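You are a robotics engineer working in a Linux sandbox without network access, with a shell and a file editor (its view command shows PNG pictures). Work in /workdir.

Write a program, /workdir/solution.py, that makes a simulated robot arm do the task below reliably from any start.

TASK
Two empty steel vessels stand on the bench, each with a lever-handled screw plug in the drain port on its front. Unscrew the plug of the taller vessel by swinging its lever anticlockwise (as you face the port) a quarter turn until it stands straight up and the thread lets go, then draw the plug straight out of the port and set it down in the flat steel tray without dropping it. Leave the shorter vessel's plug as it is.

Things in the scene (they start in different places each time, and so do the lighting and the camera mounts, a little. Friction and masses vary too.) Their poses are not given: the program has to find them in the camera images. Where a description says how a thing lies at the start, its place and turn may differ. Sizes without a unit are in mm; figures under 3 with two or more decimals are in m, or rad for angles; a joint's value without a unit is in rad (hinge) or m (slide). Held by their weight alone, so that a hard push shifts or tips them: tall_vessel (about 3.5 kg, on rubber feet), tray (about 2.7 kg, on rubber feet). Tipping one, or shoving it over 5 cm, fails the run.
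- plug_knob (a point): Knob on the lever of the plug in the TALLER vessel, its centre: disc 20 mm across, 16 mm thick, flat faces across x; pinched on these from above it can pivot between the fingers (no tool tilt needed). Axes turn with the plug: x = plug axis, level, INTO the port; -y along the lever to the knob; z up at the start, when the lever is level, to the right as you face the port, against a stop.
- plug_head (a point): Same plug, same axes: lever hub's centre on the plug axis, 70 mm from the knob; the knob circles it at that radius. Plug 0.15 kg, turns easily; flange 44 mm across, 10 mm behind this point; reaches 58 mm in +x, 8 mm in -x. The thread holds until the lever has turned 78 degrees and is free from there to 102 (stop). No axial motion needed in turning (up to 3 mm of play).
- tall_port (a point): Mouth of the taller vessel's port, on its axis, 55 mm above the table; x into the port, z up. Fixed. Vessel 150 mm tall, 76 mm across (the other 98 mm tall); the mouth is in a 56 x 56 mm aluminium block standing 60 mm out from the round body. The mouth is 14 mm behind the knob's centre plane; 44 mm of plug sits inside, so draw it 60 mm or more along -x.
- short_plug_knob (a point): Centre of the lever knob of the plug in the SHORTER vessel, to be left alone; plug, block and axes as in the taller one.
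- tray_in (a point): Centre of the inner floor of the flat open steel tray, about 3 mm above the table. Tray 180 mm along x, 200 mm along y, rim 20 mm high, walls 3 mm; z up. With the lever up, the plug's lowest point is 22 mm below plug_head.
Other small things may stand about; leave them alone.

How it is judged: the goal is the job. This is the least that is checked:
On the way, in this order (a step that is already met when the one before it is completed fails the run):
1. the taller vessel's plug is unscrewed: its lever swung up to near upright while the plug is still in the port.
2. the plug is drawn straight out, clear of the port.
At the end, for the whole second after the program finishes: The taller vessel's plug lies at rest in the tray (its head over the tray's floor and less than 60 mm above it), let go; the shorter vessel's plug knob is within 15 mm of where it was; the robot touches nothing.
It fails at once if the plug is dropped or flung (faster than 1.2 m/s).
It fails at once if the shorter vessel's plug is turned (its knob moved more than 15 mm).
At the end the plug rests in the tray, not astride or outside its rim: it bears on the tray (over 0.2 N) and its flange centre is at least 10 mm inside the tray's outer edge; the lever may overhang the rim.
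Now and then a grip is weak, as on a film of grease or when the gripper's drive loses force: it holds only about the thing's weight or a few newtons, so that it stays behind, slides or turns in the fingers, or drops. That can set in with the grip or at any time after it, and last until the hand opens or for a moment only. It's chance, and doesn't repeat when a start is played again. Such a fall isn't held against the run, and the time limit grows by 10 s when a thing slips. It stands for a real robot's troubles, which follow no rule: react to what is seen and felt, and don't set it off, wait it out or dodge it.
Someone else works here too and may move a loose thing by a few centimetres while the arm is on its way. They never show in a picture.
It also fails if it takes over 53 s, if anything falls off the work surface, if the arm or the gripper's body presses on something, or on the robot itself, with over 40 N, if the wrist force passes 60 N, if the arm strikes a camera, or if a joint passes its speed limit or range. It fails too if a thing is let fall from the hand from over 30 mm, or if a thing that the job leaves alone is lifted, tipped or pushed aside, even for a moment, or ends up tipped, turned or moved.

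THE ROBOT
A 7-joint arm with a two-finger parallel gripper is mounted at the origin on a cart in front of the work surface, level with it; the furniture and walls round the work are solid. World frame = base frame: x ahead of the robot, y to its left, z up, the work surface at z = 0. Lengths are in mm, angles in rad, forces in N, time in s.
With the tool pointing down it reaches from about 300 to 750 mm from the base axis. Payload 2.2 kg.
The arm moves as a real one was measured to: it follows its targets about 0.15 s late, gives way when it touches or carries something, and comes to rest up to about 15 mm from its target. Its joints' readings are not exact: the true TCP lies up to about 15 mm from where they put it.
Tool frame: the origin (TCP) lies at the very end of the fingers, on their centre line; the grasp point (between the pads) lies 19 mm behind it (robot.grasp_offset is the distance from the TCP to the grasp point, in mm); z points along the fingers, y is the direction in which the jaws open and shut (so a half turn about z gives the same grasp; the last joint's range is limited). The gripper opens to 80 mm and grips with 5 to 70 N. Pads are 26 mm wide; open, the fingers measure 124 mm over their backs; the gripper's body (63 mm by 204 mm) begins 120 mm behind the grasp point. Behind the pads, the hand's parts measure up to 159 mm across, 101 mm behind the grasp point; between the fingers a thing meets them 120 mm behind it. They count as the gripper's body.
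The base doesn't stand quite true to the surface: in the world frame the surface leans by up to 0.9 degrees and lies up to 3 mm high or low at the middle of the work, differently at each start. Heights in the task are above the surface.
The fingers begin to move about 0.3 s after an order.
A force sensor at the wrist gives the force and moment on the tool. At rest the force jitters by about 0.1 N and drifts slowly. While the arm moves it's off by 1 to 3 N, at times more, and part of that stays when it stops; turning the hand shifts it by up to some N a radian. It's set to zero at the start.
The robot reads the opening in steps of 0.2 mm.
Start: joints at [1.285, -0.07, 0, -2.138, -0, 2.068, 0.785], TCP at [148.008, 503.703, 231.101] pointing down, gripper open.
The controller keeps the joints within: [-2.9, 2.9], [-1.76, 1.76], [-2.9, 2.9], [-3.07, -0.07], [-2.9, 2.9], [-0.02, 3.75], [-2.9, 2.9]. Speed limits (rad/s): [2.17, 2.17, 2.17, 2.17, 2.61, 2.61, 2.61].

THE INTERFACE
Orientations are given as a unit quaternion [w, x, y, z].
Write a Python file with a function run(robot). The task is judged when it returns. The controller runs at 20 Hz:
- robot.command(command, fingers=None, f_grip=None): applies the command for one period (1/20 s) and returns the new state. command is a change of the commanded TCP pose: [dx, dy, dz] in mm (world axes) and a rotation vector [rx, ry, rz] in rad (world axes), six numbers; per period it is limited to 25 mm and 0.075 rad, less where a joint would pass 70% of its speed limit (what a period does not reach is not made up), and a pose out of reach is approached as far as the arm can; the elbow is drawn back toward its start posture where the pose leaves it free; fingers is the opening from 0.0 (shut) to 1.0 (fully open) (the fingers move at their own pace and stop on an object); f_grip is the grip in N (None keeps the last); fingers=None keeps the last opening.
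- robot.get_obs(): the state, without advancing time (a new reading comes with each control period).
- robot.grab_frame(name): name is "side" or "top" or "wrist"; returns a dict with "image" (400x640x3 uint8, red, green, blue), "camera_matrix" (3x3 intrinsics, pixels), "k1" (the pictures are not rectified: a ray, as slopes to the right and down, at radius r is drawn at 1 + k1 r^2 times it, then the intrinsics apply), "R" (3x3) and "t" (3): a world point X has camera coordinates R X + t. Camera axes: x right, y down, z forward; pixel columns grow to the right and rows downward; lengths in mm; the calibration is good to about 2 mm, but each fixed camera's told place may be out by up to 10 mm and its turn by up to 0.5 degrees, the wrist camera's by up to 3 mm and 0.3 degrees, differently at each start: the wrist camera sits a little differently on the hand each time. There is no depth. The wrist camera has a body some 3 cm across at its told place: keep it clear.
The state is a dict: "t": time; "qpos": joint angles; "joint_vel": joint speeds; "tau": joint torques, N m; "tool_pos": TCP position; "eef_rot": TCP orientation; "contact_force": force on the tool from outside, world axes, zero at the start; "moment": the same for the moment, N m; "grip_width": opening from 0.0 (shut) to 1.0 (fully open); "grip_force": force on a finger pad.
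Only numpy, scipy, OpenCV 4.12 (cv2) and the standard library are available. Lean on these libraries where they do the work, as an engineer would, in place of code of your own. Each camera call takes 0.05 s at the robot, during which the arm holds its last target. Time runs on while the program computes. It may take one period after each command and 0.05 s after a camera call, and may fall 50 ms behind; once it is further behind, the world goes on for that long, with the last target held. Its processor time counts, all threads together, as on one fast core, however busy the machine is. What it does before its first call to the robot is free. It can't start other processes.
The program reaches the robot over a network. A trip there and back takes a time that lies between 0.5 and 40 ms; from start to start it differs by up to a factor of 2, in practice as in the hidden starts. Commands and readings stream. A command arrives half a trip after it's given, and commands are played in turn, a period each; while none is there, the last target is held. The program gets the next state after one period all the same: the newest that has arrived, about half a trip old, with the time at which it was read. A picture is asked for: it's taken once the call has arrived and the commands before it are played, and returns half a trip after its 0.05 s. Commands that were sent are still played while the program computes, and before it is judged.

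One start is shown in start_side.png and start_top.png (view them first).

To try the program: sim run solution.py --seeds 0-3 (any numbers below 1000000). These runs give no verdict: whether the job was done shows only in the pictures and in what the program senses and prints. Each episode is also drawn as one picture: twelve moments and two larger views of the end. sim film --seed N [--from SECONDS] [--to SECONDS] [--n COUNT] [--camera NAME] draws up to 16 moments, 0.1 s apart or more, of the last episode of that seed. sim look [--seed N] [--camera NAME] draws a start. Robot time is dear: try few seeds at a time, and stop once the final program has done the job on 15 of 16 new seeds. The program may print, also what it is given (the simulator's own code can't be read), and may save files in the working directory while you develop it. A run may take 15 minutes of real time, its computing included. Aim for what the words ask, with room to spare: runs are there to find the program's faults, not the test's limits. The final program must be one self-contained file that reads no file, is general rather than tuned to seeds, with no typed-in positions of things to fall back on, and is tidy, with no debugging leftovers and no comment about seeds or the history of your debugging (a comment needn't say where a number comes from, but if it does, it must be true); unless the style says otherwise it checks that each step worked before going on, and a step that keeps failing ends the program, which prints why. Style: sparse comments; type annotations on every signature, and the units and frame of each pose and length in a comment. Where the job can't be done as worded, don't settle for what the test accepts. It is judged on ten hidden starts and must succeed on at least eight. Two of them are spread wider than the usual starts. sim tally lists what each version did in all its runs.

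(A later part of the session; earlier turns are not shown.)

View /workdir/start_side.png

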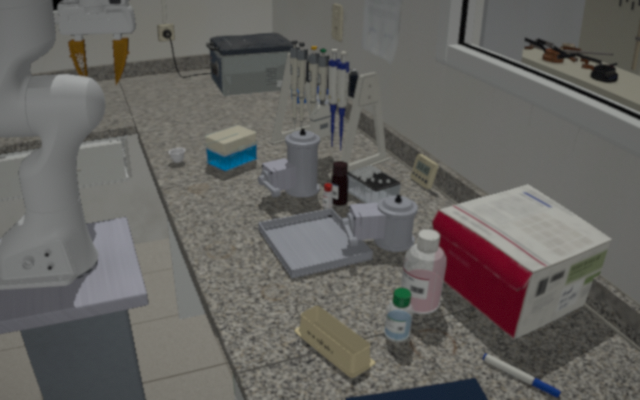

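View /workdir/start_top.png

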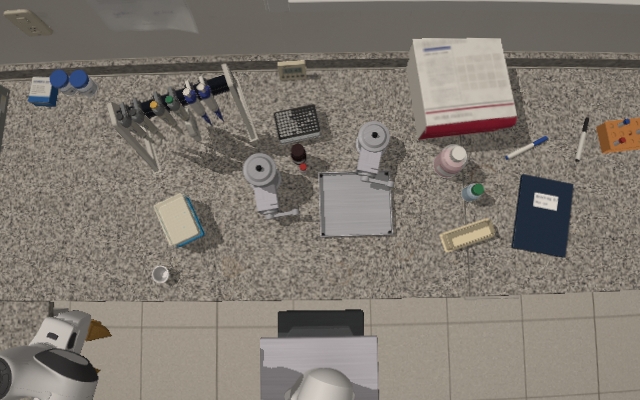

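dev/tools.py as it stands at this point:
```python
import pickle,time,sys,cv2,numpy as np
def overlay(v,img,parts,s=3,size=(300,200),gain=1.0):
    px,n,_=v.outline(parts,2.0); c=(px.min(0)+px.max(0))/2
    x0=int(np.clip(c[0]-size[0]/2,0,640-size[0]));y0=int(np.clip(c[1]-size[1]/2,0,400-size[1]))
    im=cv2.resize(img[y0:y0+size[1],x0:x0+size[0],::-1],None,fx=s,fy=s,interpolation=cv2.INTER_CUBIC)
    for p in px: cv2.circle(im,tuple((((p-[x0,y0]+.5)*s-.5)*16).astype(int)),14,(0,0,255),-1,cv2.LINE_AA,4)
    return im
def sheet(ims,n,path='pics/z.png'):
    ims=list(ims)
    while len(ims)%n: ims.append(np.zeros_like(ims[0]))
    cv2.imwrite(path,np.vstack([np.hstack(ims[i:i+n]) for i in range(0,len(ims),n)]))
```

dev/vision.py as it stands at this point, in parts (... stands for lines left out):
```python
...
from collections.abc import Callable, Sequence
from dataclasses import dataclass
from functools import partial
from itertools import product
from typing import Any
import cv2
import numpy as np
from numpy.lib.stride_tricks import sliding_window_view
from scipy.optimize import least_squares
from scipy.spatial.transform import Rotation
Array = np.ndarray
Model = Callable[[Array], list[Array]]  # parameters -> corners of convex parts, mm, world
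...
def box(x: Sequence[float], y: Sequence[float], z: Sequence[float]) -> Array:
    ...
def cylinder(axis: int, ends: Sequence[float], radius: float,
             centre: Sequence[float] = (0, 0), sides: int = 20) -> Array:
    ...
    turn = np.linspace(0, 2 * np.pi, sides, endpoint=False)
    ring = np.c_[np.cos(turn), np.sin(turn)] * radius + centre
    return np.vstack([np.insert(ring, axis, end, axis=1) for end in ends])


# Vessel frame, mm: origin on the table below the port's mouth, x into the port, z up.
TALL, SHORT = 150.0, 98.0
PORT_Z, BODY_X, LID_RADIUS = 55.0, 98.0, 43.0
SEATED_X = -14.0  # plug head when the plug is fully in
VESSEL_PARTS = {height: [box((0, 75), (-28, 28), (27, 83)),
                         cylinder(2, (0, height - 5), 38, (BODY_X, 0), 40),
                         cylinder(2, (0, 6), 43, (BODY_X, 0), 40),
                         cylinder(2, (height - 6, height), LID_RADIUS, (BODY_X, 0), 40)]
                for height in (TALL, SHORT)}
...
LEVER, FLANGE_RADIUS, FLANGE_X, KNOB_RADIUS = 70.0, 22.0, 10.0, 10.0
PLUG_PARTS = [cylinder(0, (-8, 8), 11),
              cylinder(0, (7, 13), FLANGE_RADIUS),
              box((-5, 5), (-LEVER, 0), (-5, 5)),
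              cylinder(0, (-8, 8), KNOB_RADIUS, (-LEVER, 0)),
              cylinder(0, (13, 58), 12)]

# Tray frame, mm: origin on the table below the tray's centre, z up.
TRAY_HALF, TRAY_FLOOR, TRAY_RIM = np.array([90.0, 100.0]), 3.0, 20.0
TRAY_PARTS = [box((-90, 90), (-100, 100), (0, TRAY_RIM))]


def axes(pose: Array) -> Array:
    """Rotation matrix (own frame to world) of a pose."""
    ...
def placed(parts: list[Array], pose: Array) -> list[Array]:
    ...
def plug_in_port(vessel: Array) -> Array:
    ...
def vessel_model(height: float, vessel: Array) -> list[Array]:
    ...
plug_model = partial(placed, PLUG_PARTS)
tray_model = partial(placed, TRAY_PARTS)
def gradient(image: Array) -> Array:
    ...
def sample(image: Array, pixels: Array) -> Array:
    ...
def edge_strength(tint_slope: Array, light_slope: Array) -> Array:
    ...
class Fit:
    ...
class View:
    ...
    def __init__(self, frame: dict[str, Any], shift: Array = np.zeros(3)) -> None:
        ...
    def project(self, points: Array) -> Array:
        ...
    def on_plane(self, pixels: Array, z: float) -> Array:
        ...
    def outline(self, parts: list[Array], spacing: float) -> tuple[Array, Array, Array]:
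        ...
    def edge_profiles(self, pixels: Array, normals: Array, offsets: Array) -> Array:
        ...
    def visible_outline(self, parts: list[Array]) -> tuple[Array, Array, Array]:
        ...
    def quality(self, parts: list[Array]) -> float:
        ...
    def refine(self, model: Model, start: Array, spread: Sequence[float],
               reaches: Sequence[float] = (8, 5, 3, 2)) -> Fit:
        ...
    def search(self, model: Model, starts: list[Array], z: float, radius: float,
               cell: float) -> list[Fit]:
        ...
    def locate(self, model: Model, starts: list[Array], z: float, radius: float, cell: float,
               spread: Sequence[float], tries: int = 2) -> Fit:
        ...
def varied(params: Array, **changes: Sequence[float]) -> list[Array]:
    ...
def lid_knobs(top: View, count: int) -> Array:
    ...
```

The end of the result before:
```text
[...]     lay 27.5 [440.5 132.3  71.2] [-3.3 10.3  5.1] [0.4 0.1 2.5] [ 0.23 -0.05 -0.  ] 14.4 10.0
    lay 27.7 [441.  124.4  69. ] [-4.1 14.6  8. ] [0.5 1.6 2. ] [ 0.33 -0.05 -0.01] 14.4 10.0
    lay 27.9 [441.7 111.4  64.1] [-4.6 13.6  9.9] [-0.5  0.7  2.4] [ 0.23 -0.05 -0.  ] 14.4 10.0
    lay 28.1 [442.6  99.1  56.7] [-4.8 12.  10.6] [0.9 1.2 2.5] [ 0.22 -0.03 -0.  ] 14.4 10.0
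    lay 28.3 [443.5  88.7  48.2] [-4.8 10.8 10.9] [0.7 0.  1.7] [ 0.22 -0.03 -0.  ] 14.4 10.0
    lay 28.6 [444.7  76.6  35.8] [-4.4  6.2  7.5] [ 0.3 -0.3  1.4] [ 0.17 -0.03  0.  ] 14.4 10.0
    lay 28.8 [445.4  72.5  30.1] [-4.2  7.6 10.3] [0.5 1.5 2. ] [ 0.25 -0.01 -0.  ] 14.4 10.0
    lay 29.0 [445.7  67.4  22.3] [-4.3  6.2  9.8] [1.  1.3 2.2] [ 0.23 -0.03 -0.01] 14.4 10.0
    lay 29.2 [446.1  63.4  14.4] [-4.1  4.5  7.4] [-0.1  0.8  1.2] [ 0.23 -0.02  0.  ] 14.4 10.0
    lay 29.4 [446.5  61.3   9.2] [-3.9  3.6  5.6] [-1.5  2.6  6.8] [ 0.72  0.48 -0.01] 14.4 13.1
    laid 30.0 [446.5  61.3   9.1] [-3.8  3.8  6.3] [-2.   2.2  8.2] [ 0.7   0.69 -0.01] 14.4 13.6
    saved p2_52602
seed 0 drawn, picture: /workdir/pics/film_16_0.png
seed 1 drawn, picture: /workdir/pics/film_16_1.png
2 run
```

```bash
cd /workdir; cat > dev/show.py <<'E'
import sys; sys.path.insert(0,'dev')
from tools import *
fr,log,notes=pickle.load(open(f'data/{sys.argv[1]}.pkl','rb'))
ims=[]
for i,(n,o,f) in enumerate(fr):
    im=f['image'][...,::-1].copy(); cv2.putText(im,f"{i} {n} {o['t']:.1f}",(5,20),0,.6,(0,255,255),2); ims.append(im)
a=int(sys.argv[2]) if len(sys.argv)>2 else 0; b=int(sys.argv[3]) if len(sys.argv)>3 else 99
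sheet(ims[a:b],3 if len(ims[a:b])<=12 else 4,f'pics/{sys.argv[1]}.png')
E
python3 dev/show.py p2_56303 3; python3 dev/show.py p2_52602 3
```

View /workdir/pics/p2_56303.png

View /workdir/pics/p2_52602.png

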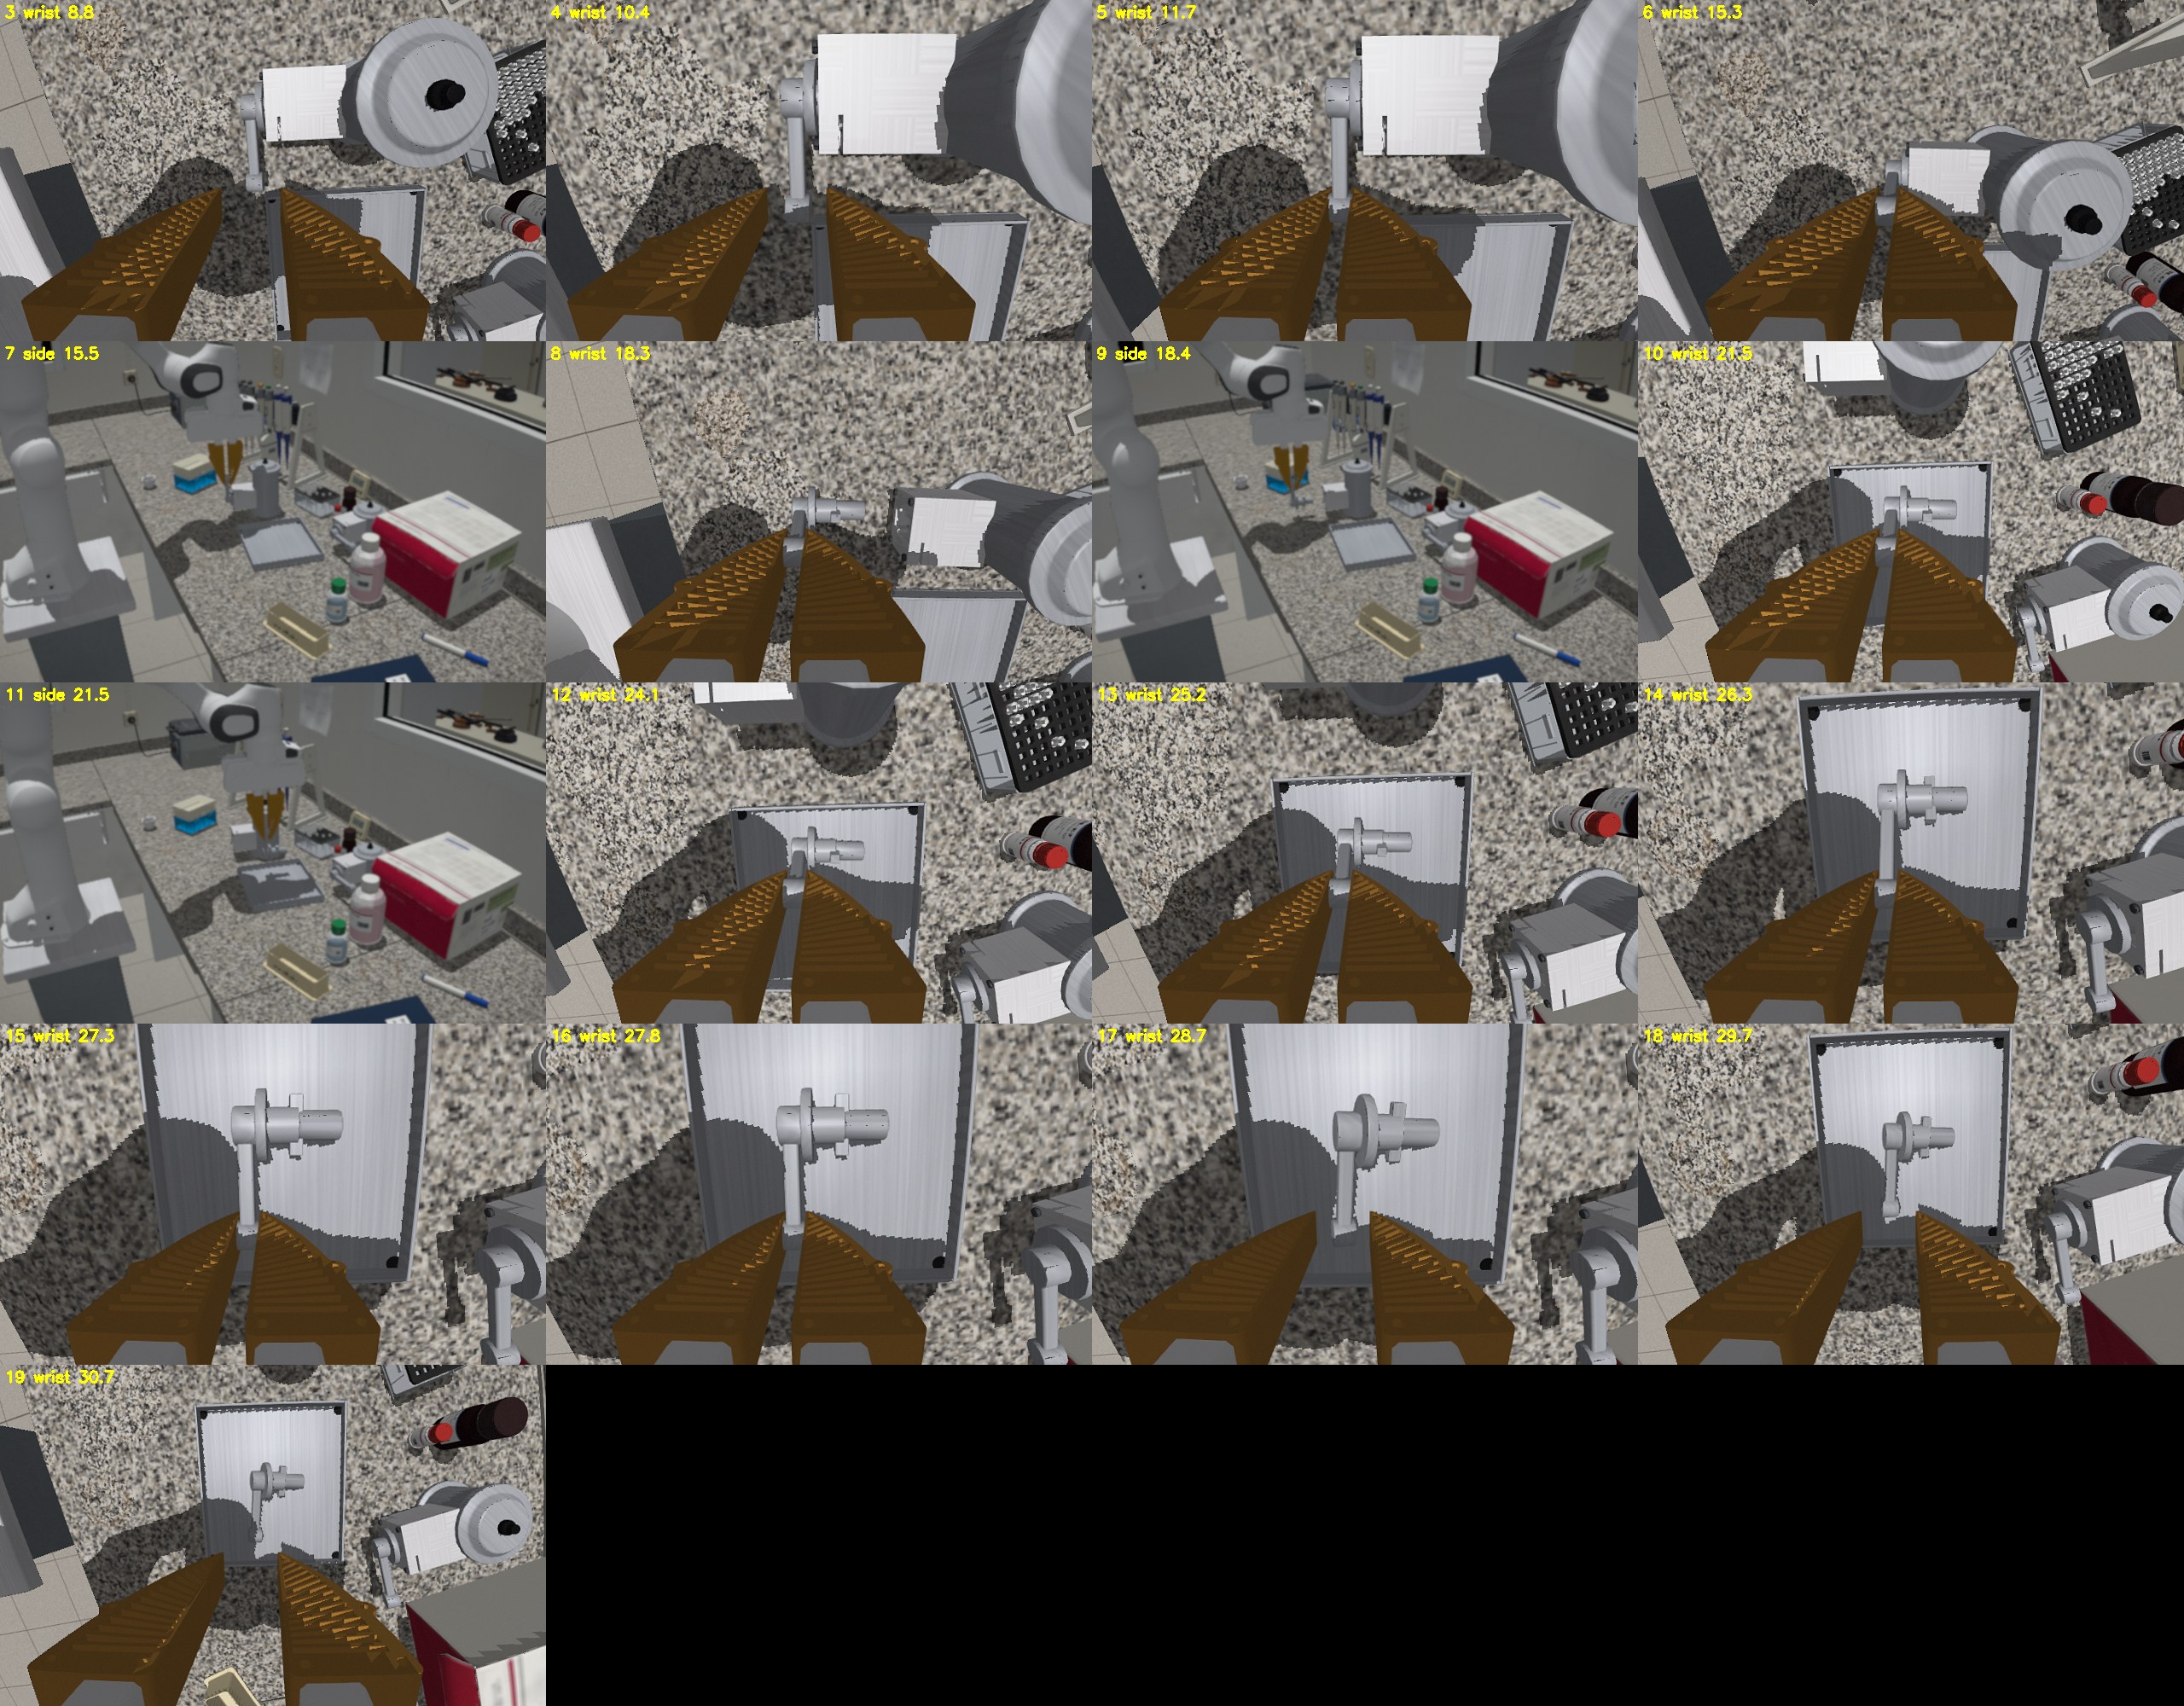

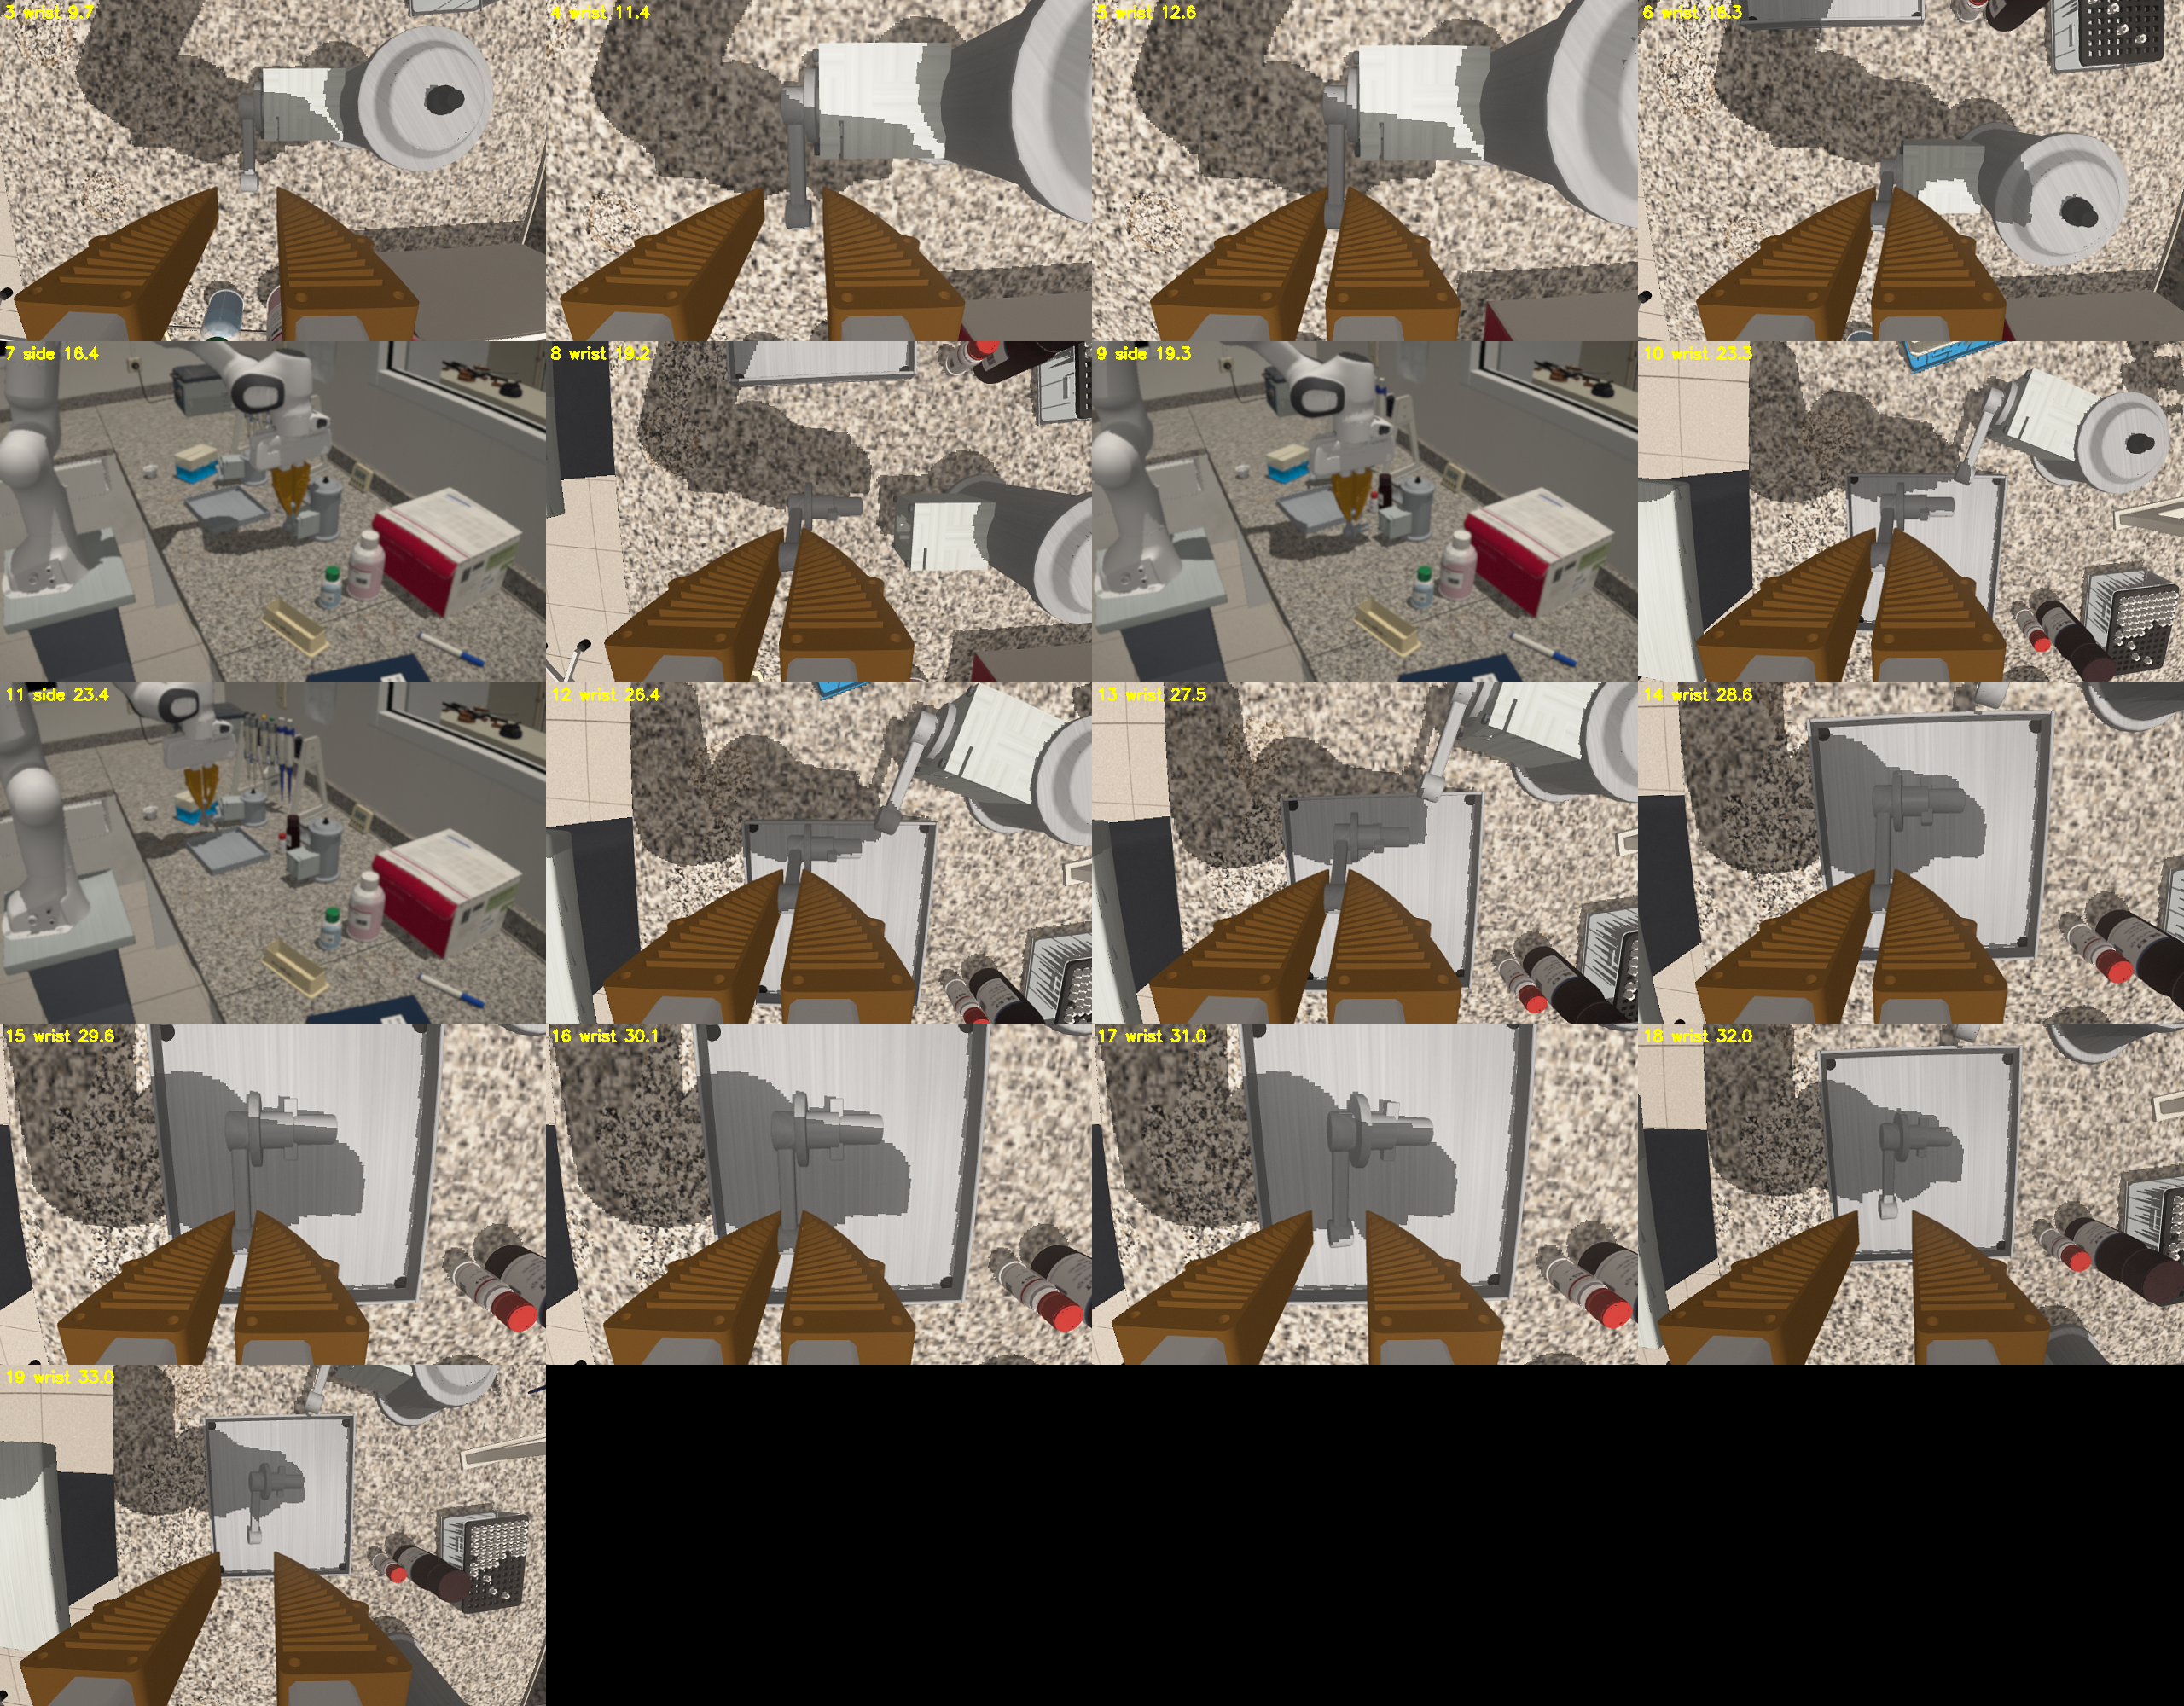

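```bash
cd /workdir; cat > dev/t3.py <<'E'
import sys; sys.path.insert(0,'dev')
from vision import *; from tools import *
np.set_printoptions(suppress=True,precision=2,linewidth=200)
def mod(h,q):
    d=q[8:]
    V=[box((d[7],75),(-28,28),(27,83)),cylinder(2,(0,h-15),38+d[6],(98,0),40),cylinder(2,(0,6),44+d[0],(98,0),40),cylinder(2,(h-12+d[2],h-8+d[2]),42+d[1],(98,0),40)]
    P=[cylinder(0,(-8,8),11+d[3]),cylinder(0,(7+d[4],13),22),box((-5-d[5],5+d[5]),(-70,0),(-5,5)),PLUG_PARTS[3]]
    return placed(V,q)+placed(P,plug_in_port(q))
ims=[];R=[]
for n,q0 in (('p2_56303',[505,113,10.2,-.19]),('p2_52602',[565,-131,7.3,.095])):
    fr,_,_=pickle.load(open(f'data/{n}.pkl','rb'))
    for j in (1,2,3,4,5):
        v=View(fr[j][2]);m=partial(mod,150)
        g=v.refine(m,np.r_[q0,np.zeros(12)],[20,20,2,.2,.015,.015,0,2,3,3,3,2,2,2,1,0],(8,5,4,3,2,2))
        print(j,g.params[:3],np.degrees(g.params[3:6]),g.params[7:],round(g.quality,2));R.append(g.params[7:])
        if j in(3,4): ims.append(overlay(v,fr[j][2]['image'],m(g.params),size=(330,240)))
    for j in (17,): ims.append(cv2.resize(fr[j][2]['image'][70:270,210:485,::-1],(990,720),interpolation=cv2.INTER_CUBIC))
print(np.median(R,0))
sheet([ims[i] for i in (0,1,2,5)],2)
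E
python3 dev/t3.py
```

View /workdir/pics/z.png

```text
1 [505.74 112.46  10.27] [-10.9   -1.48   0.15] [-1.75  0.67 -0.61  3.    0.3  -0.28  0.01  1.53  0.  ] 0.73
2 [507.53 114.12   9.89] [-10.56  -0.85  -0.02] [-0.61  0.91  0.63 -2.13  0.57 -0.46  0.27 -0.02  0.  ] 0.68
3 [506.04 113.91   9.84] [-10.8   -1.82   0.29] [-1.81  0.69 -0.92  1.05  0.13 -0.41 -0.2  -0.04  0.  ] 0.72
4 [505.83 116.38   9.69] [-10.53  -1.57   1.  ] [-1.93  1.77 -1.05 -3.72  0.09 -0.34 -0.23 -1.06  0.  ] 0.71
5 [504.46 115.53  10.28] [-10.63  -0.8    0.19] [-1.63  0.53 -0.1  -3.81  1.29  1.3  -0.43 -1.13  0.  ] 0.68
1 [ 565.16 -132.04    6.34] [ 5.33 -0.01 -0.83] [-0.82  0.61  0.    0.18  0.3  -0.48 -0.16  1.67  0.  ] 0.76
2 [ 568.25 -130.49    6.47] [ 5.46 -0.33 -1.18] [-1.26  1.02  0.24 -2.22  0.67 -0.78  0.   -0.22  0.  ] 0.76
3 [ 565.68 -130.95    4.53] [ 5.26 -0.97 -0.62] [-1.81  0.62 -0.91  2.2   0.44 -0.41 -0.17 -0.94  0.  ] 0.76
4 [ 565.64 -129.11    5.08] [ 5.41 -0.78 -0.13] [-2.03  1.31 -0.94 -3.19  0.09 -0.39 -0.24 -1.33  0.  ] 0.7
5 [ 566.13 -128.35    4.75] [ 5.41 -1.23  0.45] [-0.63  2.25 -1.76 -2.4   1.18  1.99 -0.32 -1.3   0.  ] 0.66
[-1.69  0.8  -0.76 -2.18  0.37 -0.4  -0.18 -0.58  0.  ]
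```

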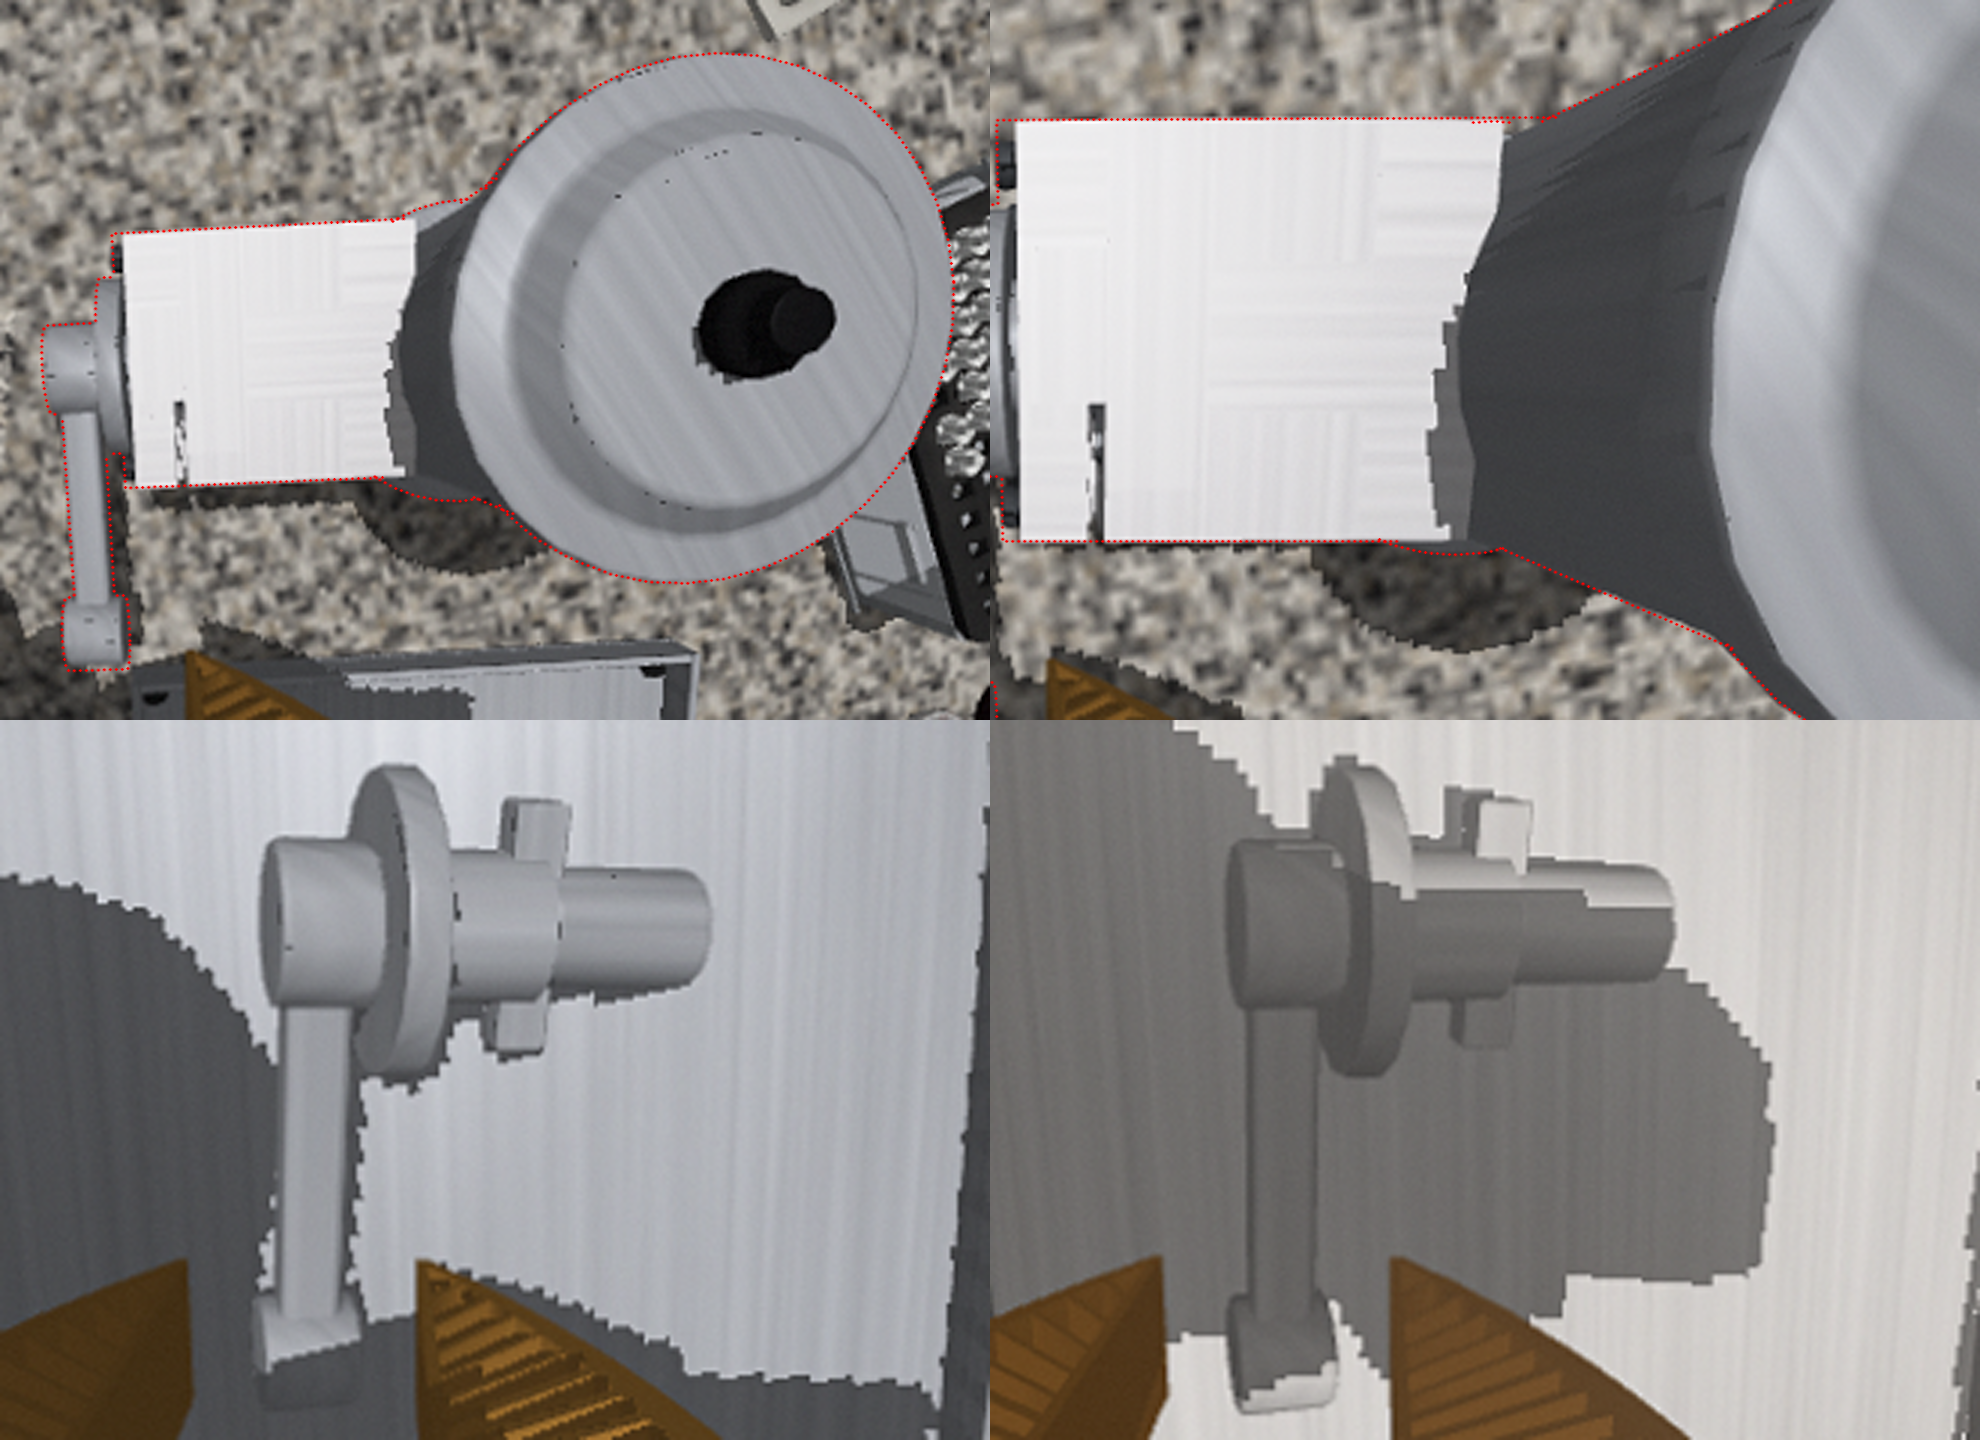

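```bash
cd /workdir; python3 - <<'E'
s=open('dev/vision.py').read()
a=s.index("PORT_Z, BODY_X");b=s.index("# Tray frame")
s=s[:a]+'''PORT_Z, BODY_X = 55.0, 96.0
SEATED_X = -14.0  # plug head when the plug is fully in
VESSEL_PARTS = {height: [box((0, 70), (-28, 28), (27, 83)),
                         box((-2, 0), (-25, 25), (30, 80)),
                         cylinder(2, (0, height - 14), 37.3, (BODY_X, 0), 32),
                         cylinder(2, (0, 6), 44.8, (BODY_X, 0), 32),
                         cylinder(2, (height - 14, height - 9), 41.3, (BODY_X, 0), 32)]
                for height in (TALL, SHORT)}

# Plug frame, mm: origin at the head, x along the stem, -y along the lever.
LEVER, FLANGE_RADIUS, FLANGE_X, KNOB_RADIUS = 70.0, 22.0, 10.0, 10.0
PLUG_PARTS = [cylinder(0, (-8, 8), 11.3),
              cylinder(0, (7, 13), FLANGE_RADIUS),
              box((-5, 5), (-LEVER, 0), (-5, 5)),
              cylinder(0, (-8, 8), KNOB_RADIUS, (-LEVER, 0)),
              cylinder(0, (13, 33), 11),
              box((25, 33), (-19, 19), (-4, 4)),
              cylinder(0, (33, 58), 9)]

'''+s[b:]
open('dev/vision.py','w').write(s)
E
cat > dev/t4.py <<'E'
import sys; sys.path.insert(0,'dev')
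from vision import *; from tools import *
np.set_printoptions(suppress=True,precision=2,linewidth=200)
ims=[]
for n,q0,ty in (('p2_56303',[505,113,0,-.19],[548,-92,0,-.19,0,0]),('p2_52602',[565,-131,0,.095],[464,118,0,.1,0,0])):
    fr,_,_=pickle.load(open(f'data/{n}.pkl','rb'))
    for j in (1,2,3,4,5,6,8):
        v=View(fr[j][2]);m=partial(vessel_model,TALL)
        g=v.locate(m,[np.r_[q0,0,0,1.5*(j>5),75*(j>6)]],83,30,3,[20,20,10,.2,.015,.015,.2*(j>5),5*(j>5)])
        print(j,g.params[:3],np.degrees(g.params[3:7]),g.params[7:],round(g.quality,2))
        if j>5: ims.append(overlay(v,fr[j][2]['image'],m(g.params),size=(330,240),s=2))
    for j in (10,12,17,18,19):
        v=View(fr[j][2]); o=fr[j][1]
        g=v.locate(tray_model,varied(np.array(ty,float),yaw=[-.1,0,.1]),20,60,4,[20,20,10,.2,.01,.01]);print('tray',j,g.params[:3],np.degrees(g.params[3:]),round(g.quality,2))
        if j>=17:
            t=time.process_time()
            st=[p for r in (.2,np.pi-.2) for p in varied(np.r_[g.params[:2],g.params[2]+27,0,.26,r],yaw=np.arange(36)*np.pi/18)]
            f=v.locate(plug_model,st,20,100,2.5,[10,10,2,.2,.1,.1],4);print('  plug',f.params[:3],np.degrees(f.params[3:]),round(f.quality,2),time.process_time()-t,[round(a.quality,2) for a in v.search(plug_model,st,20,100,2.5)[:6]], np.vstack(plug_model(f.params))[:,2].min())
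            if j!=18:ims.append(overlay(v,fr[j][2]['image'],plug_model(f.params),size=(165,120),s=4))
sheet(ims,4)
E
python3 dev/t4.py
```

View /workdir/pics/z.png

```text
1 [507.77 111.96  14.52] [-10.87  -1.65   0.12   0.  ] [0.] 0.71
2 [508.95 113.74  11.36] [-10.34  -1.5   -0.67   0.  ] [0.] 0.68
3 [507.74 113.38  11.43] [-10.75  -1.6    0.23   0.  ] [0.] 0.72
4 [507.5 115.7   9.2] [-10.68  -1.29   0.64   0.  ] [0.] 0.7
5 [506.77 115.87   9.02] [-10.98  -0.95   0.45   0.  ] [0.] 0.66
6 [509.48 114.75   9.82] [-10.87  -1.98  -0.63  88.27] [-1.12] 0.64
8 [510.64 119.36   9.42] [-12.95  -3.41  -0.82  78.08] [75.34] 0.54
tray 10 [550.28 -96.11   9.57] [-9.97 -0.05  0.01] 0.77
tray 12 [550.56 -95.42   9.48] [-9.92 -0.18 -0.  ] 0.78
tray 17 [548.49 -94.2    9.  ] [-9.48 -0.17 -0.84] 0.69
  plug [533.47 -83.2   36.  ] [348.02  14.58  12.12] 0.43 0.2529782970000003 [0.22, 0.19, 0.19, 0.18, 0.17, 0.17] 10.135375156493208
tray 18 [548.58 -96.39   9.26] [-9.92 -0.   -0.1 ] 0.78
  plug [532.75 -85.    36.34] [348.22  14.    11.52] 0.48 0.2421078190000001 [0.25, 0.19, 0.19, 0.18, 0.18, 0.18] 11.193232710203105
tray 19 [547.83 -98.26   9.05] [-10.01  -0.09  -0.13] 0.77
  plug [532.25 -86.64  36.09] [347.9   15.47  11.65] 0.47 0.2404396860000002 [0.23, 0.2, 0.2, 0.19, 0.19, 0.18] 10.747241233494456
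1 [ 566.88 -131.75   10.03] [ 5.24 -0.59 -0.93  0.  ] [0.] 0.75
2 [ 569.81 -130.34    7.39] [ 5.66 -0.85 -1.6   0.  ] [0.] 0.76
3 [ 567.51 -130.84    7.53] [ 5.33 -0.7  -0.62  0.  ] [0.] 0.75
4 [ 567.76 -129.24    4.43] [ 5.29 -0.74 -0.46  0.  ] [0.] 0.7
5 [ 566.73 -129.48    4.72] [ 5.06 -0.29 -0.63  0.  ] [0.] 0.66
6 [ 569.22 -130.75    7.48] [ 5.7  -0.92 -1.6  81.11] [-2.05] 0.74
8 [ 570.11 -130.85    5.57] [ 6.34 -1.84 -1.49 90.56] [80.54] 0.6
tray 10 [477.64 105.2    7.21] [ 6.67  0.   -0.42] 0.73
tray 12 [477.31 106.63   7.07] [ 6.66 -0.06 -0.27] 0.66
tray 17 [475.34 108.85   8.59] [ 6.48  0.48 -1.14] 0.73
  plug [443.22 126.59  31.  ] [ 4.96 16.15  8.59] 0.42 0.4057996860000008 [0.19, 0.18, 0.18, 0.18, 0.17, 0.16] 6.318668026539889
tray 18 [475.68 105.12   6.85] [ 6.6  -0.03 -0.5 ] 0.78
  plug [444.31 125.43  33.88] [ 4.25 14.93  9.61] 0.41 0.2551379450000004 [0.19, 0.18, 0.18, 0.17, 0.17, 0.17] 9.502592492098803
tray 19 [475.99 102.97   6.67] [ 6.52  0.04 -0.43] 0.77
  plug [444.43 123.17  33.61] [ 4.5  15.26 10.22] 0.43 0.25300180500000025 [0.19, 0.18, 0.18, 0.18, 0.18, 0.18] 9.162010126320947
```

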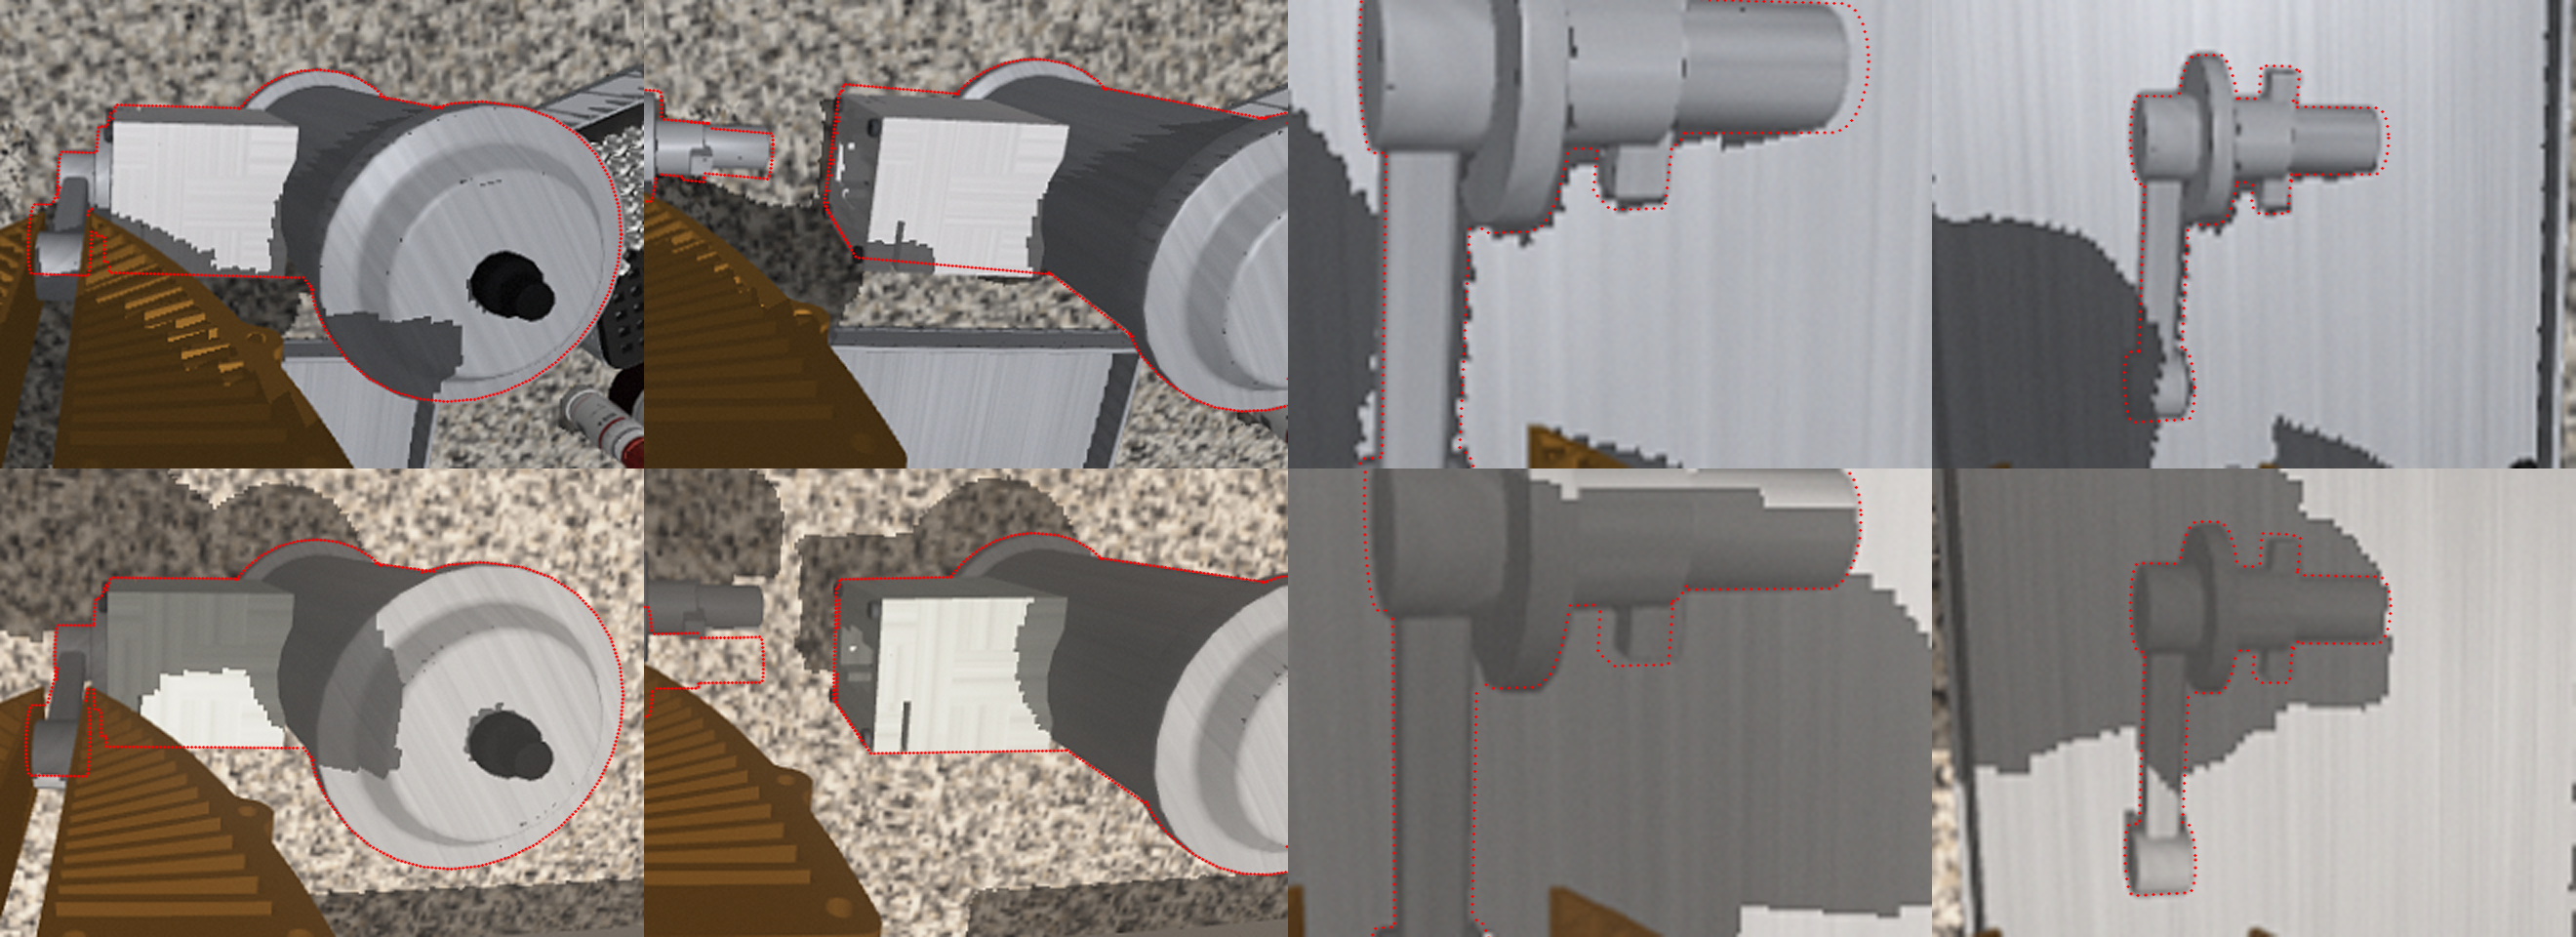

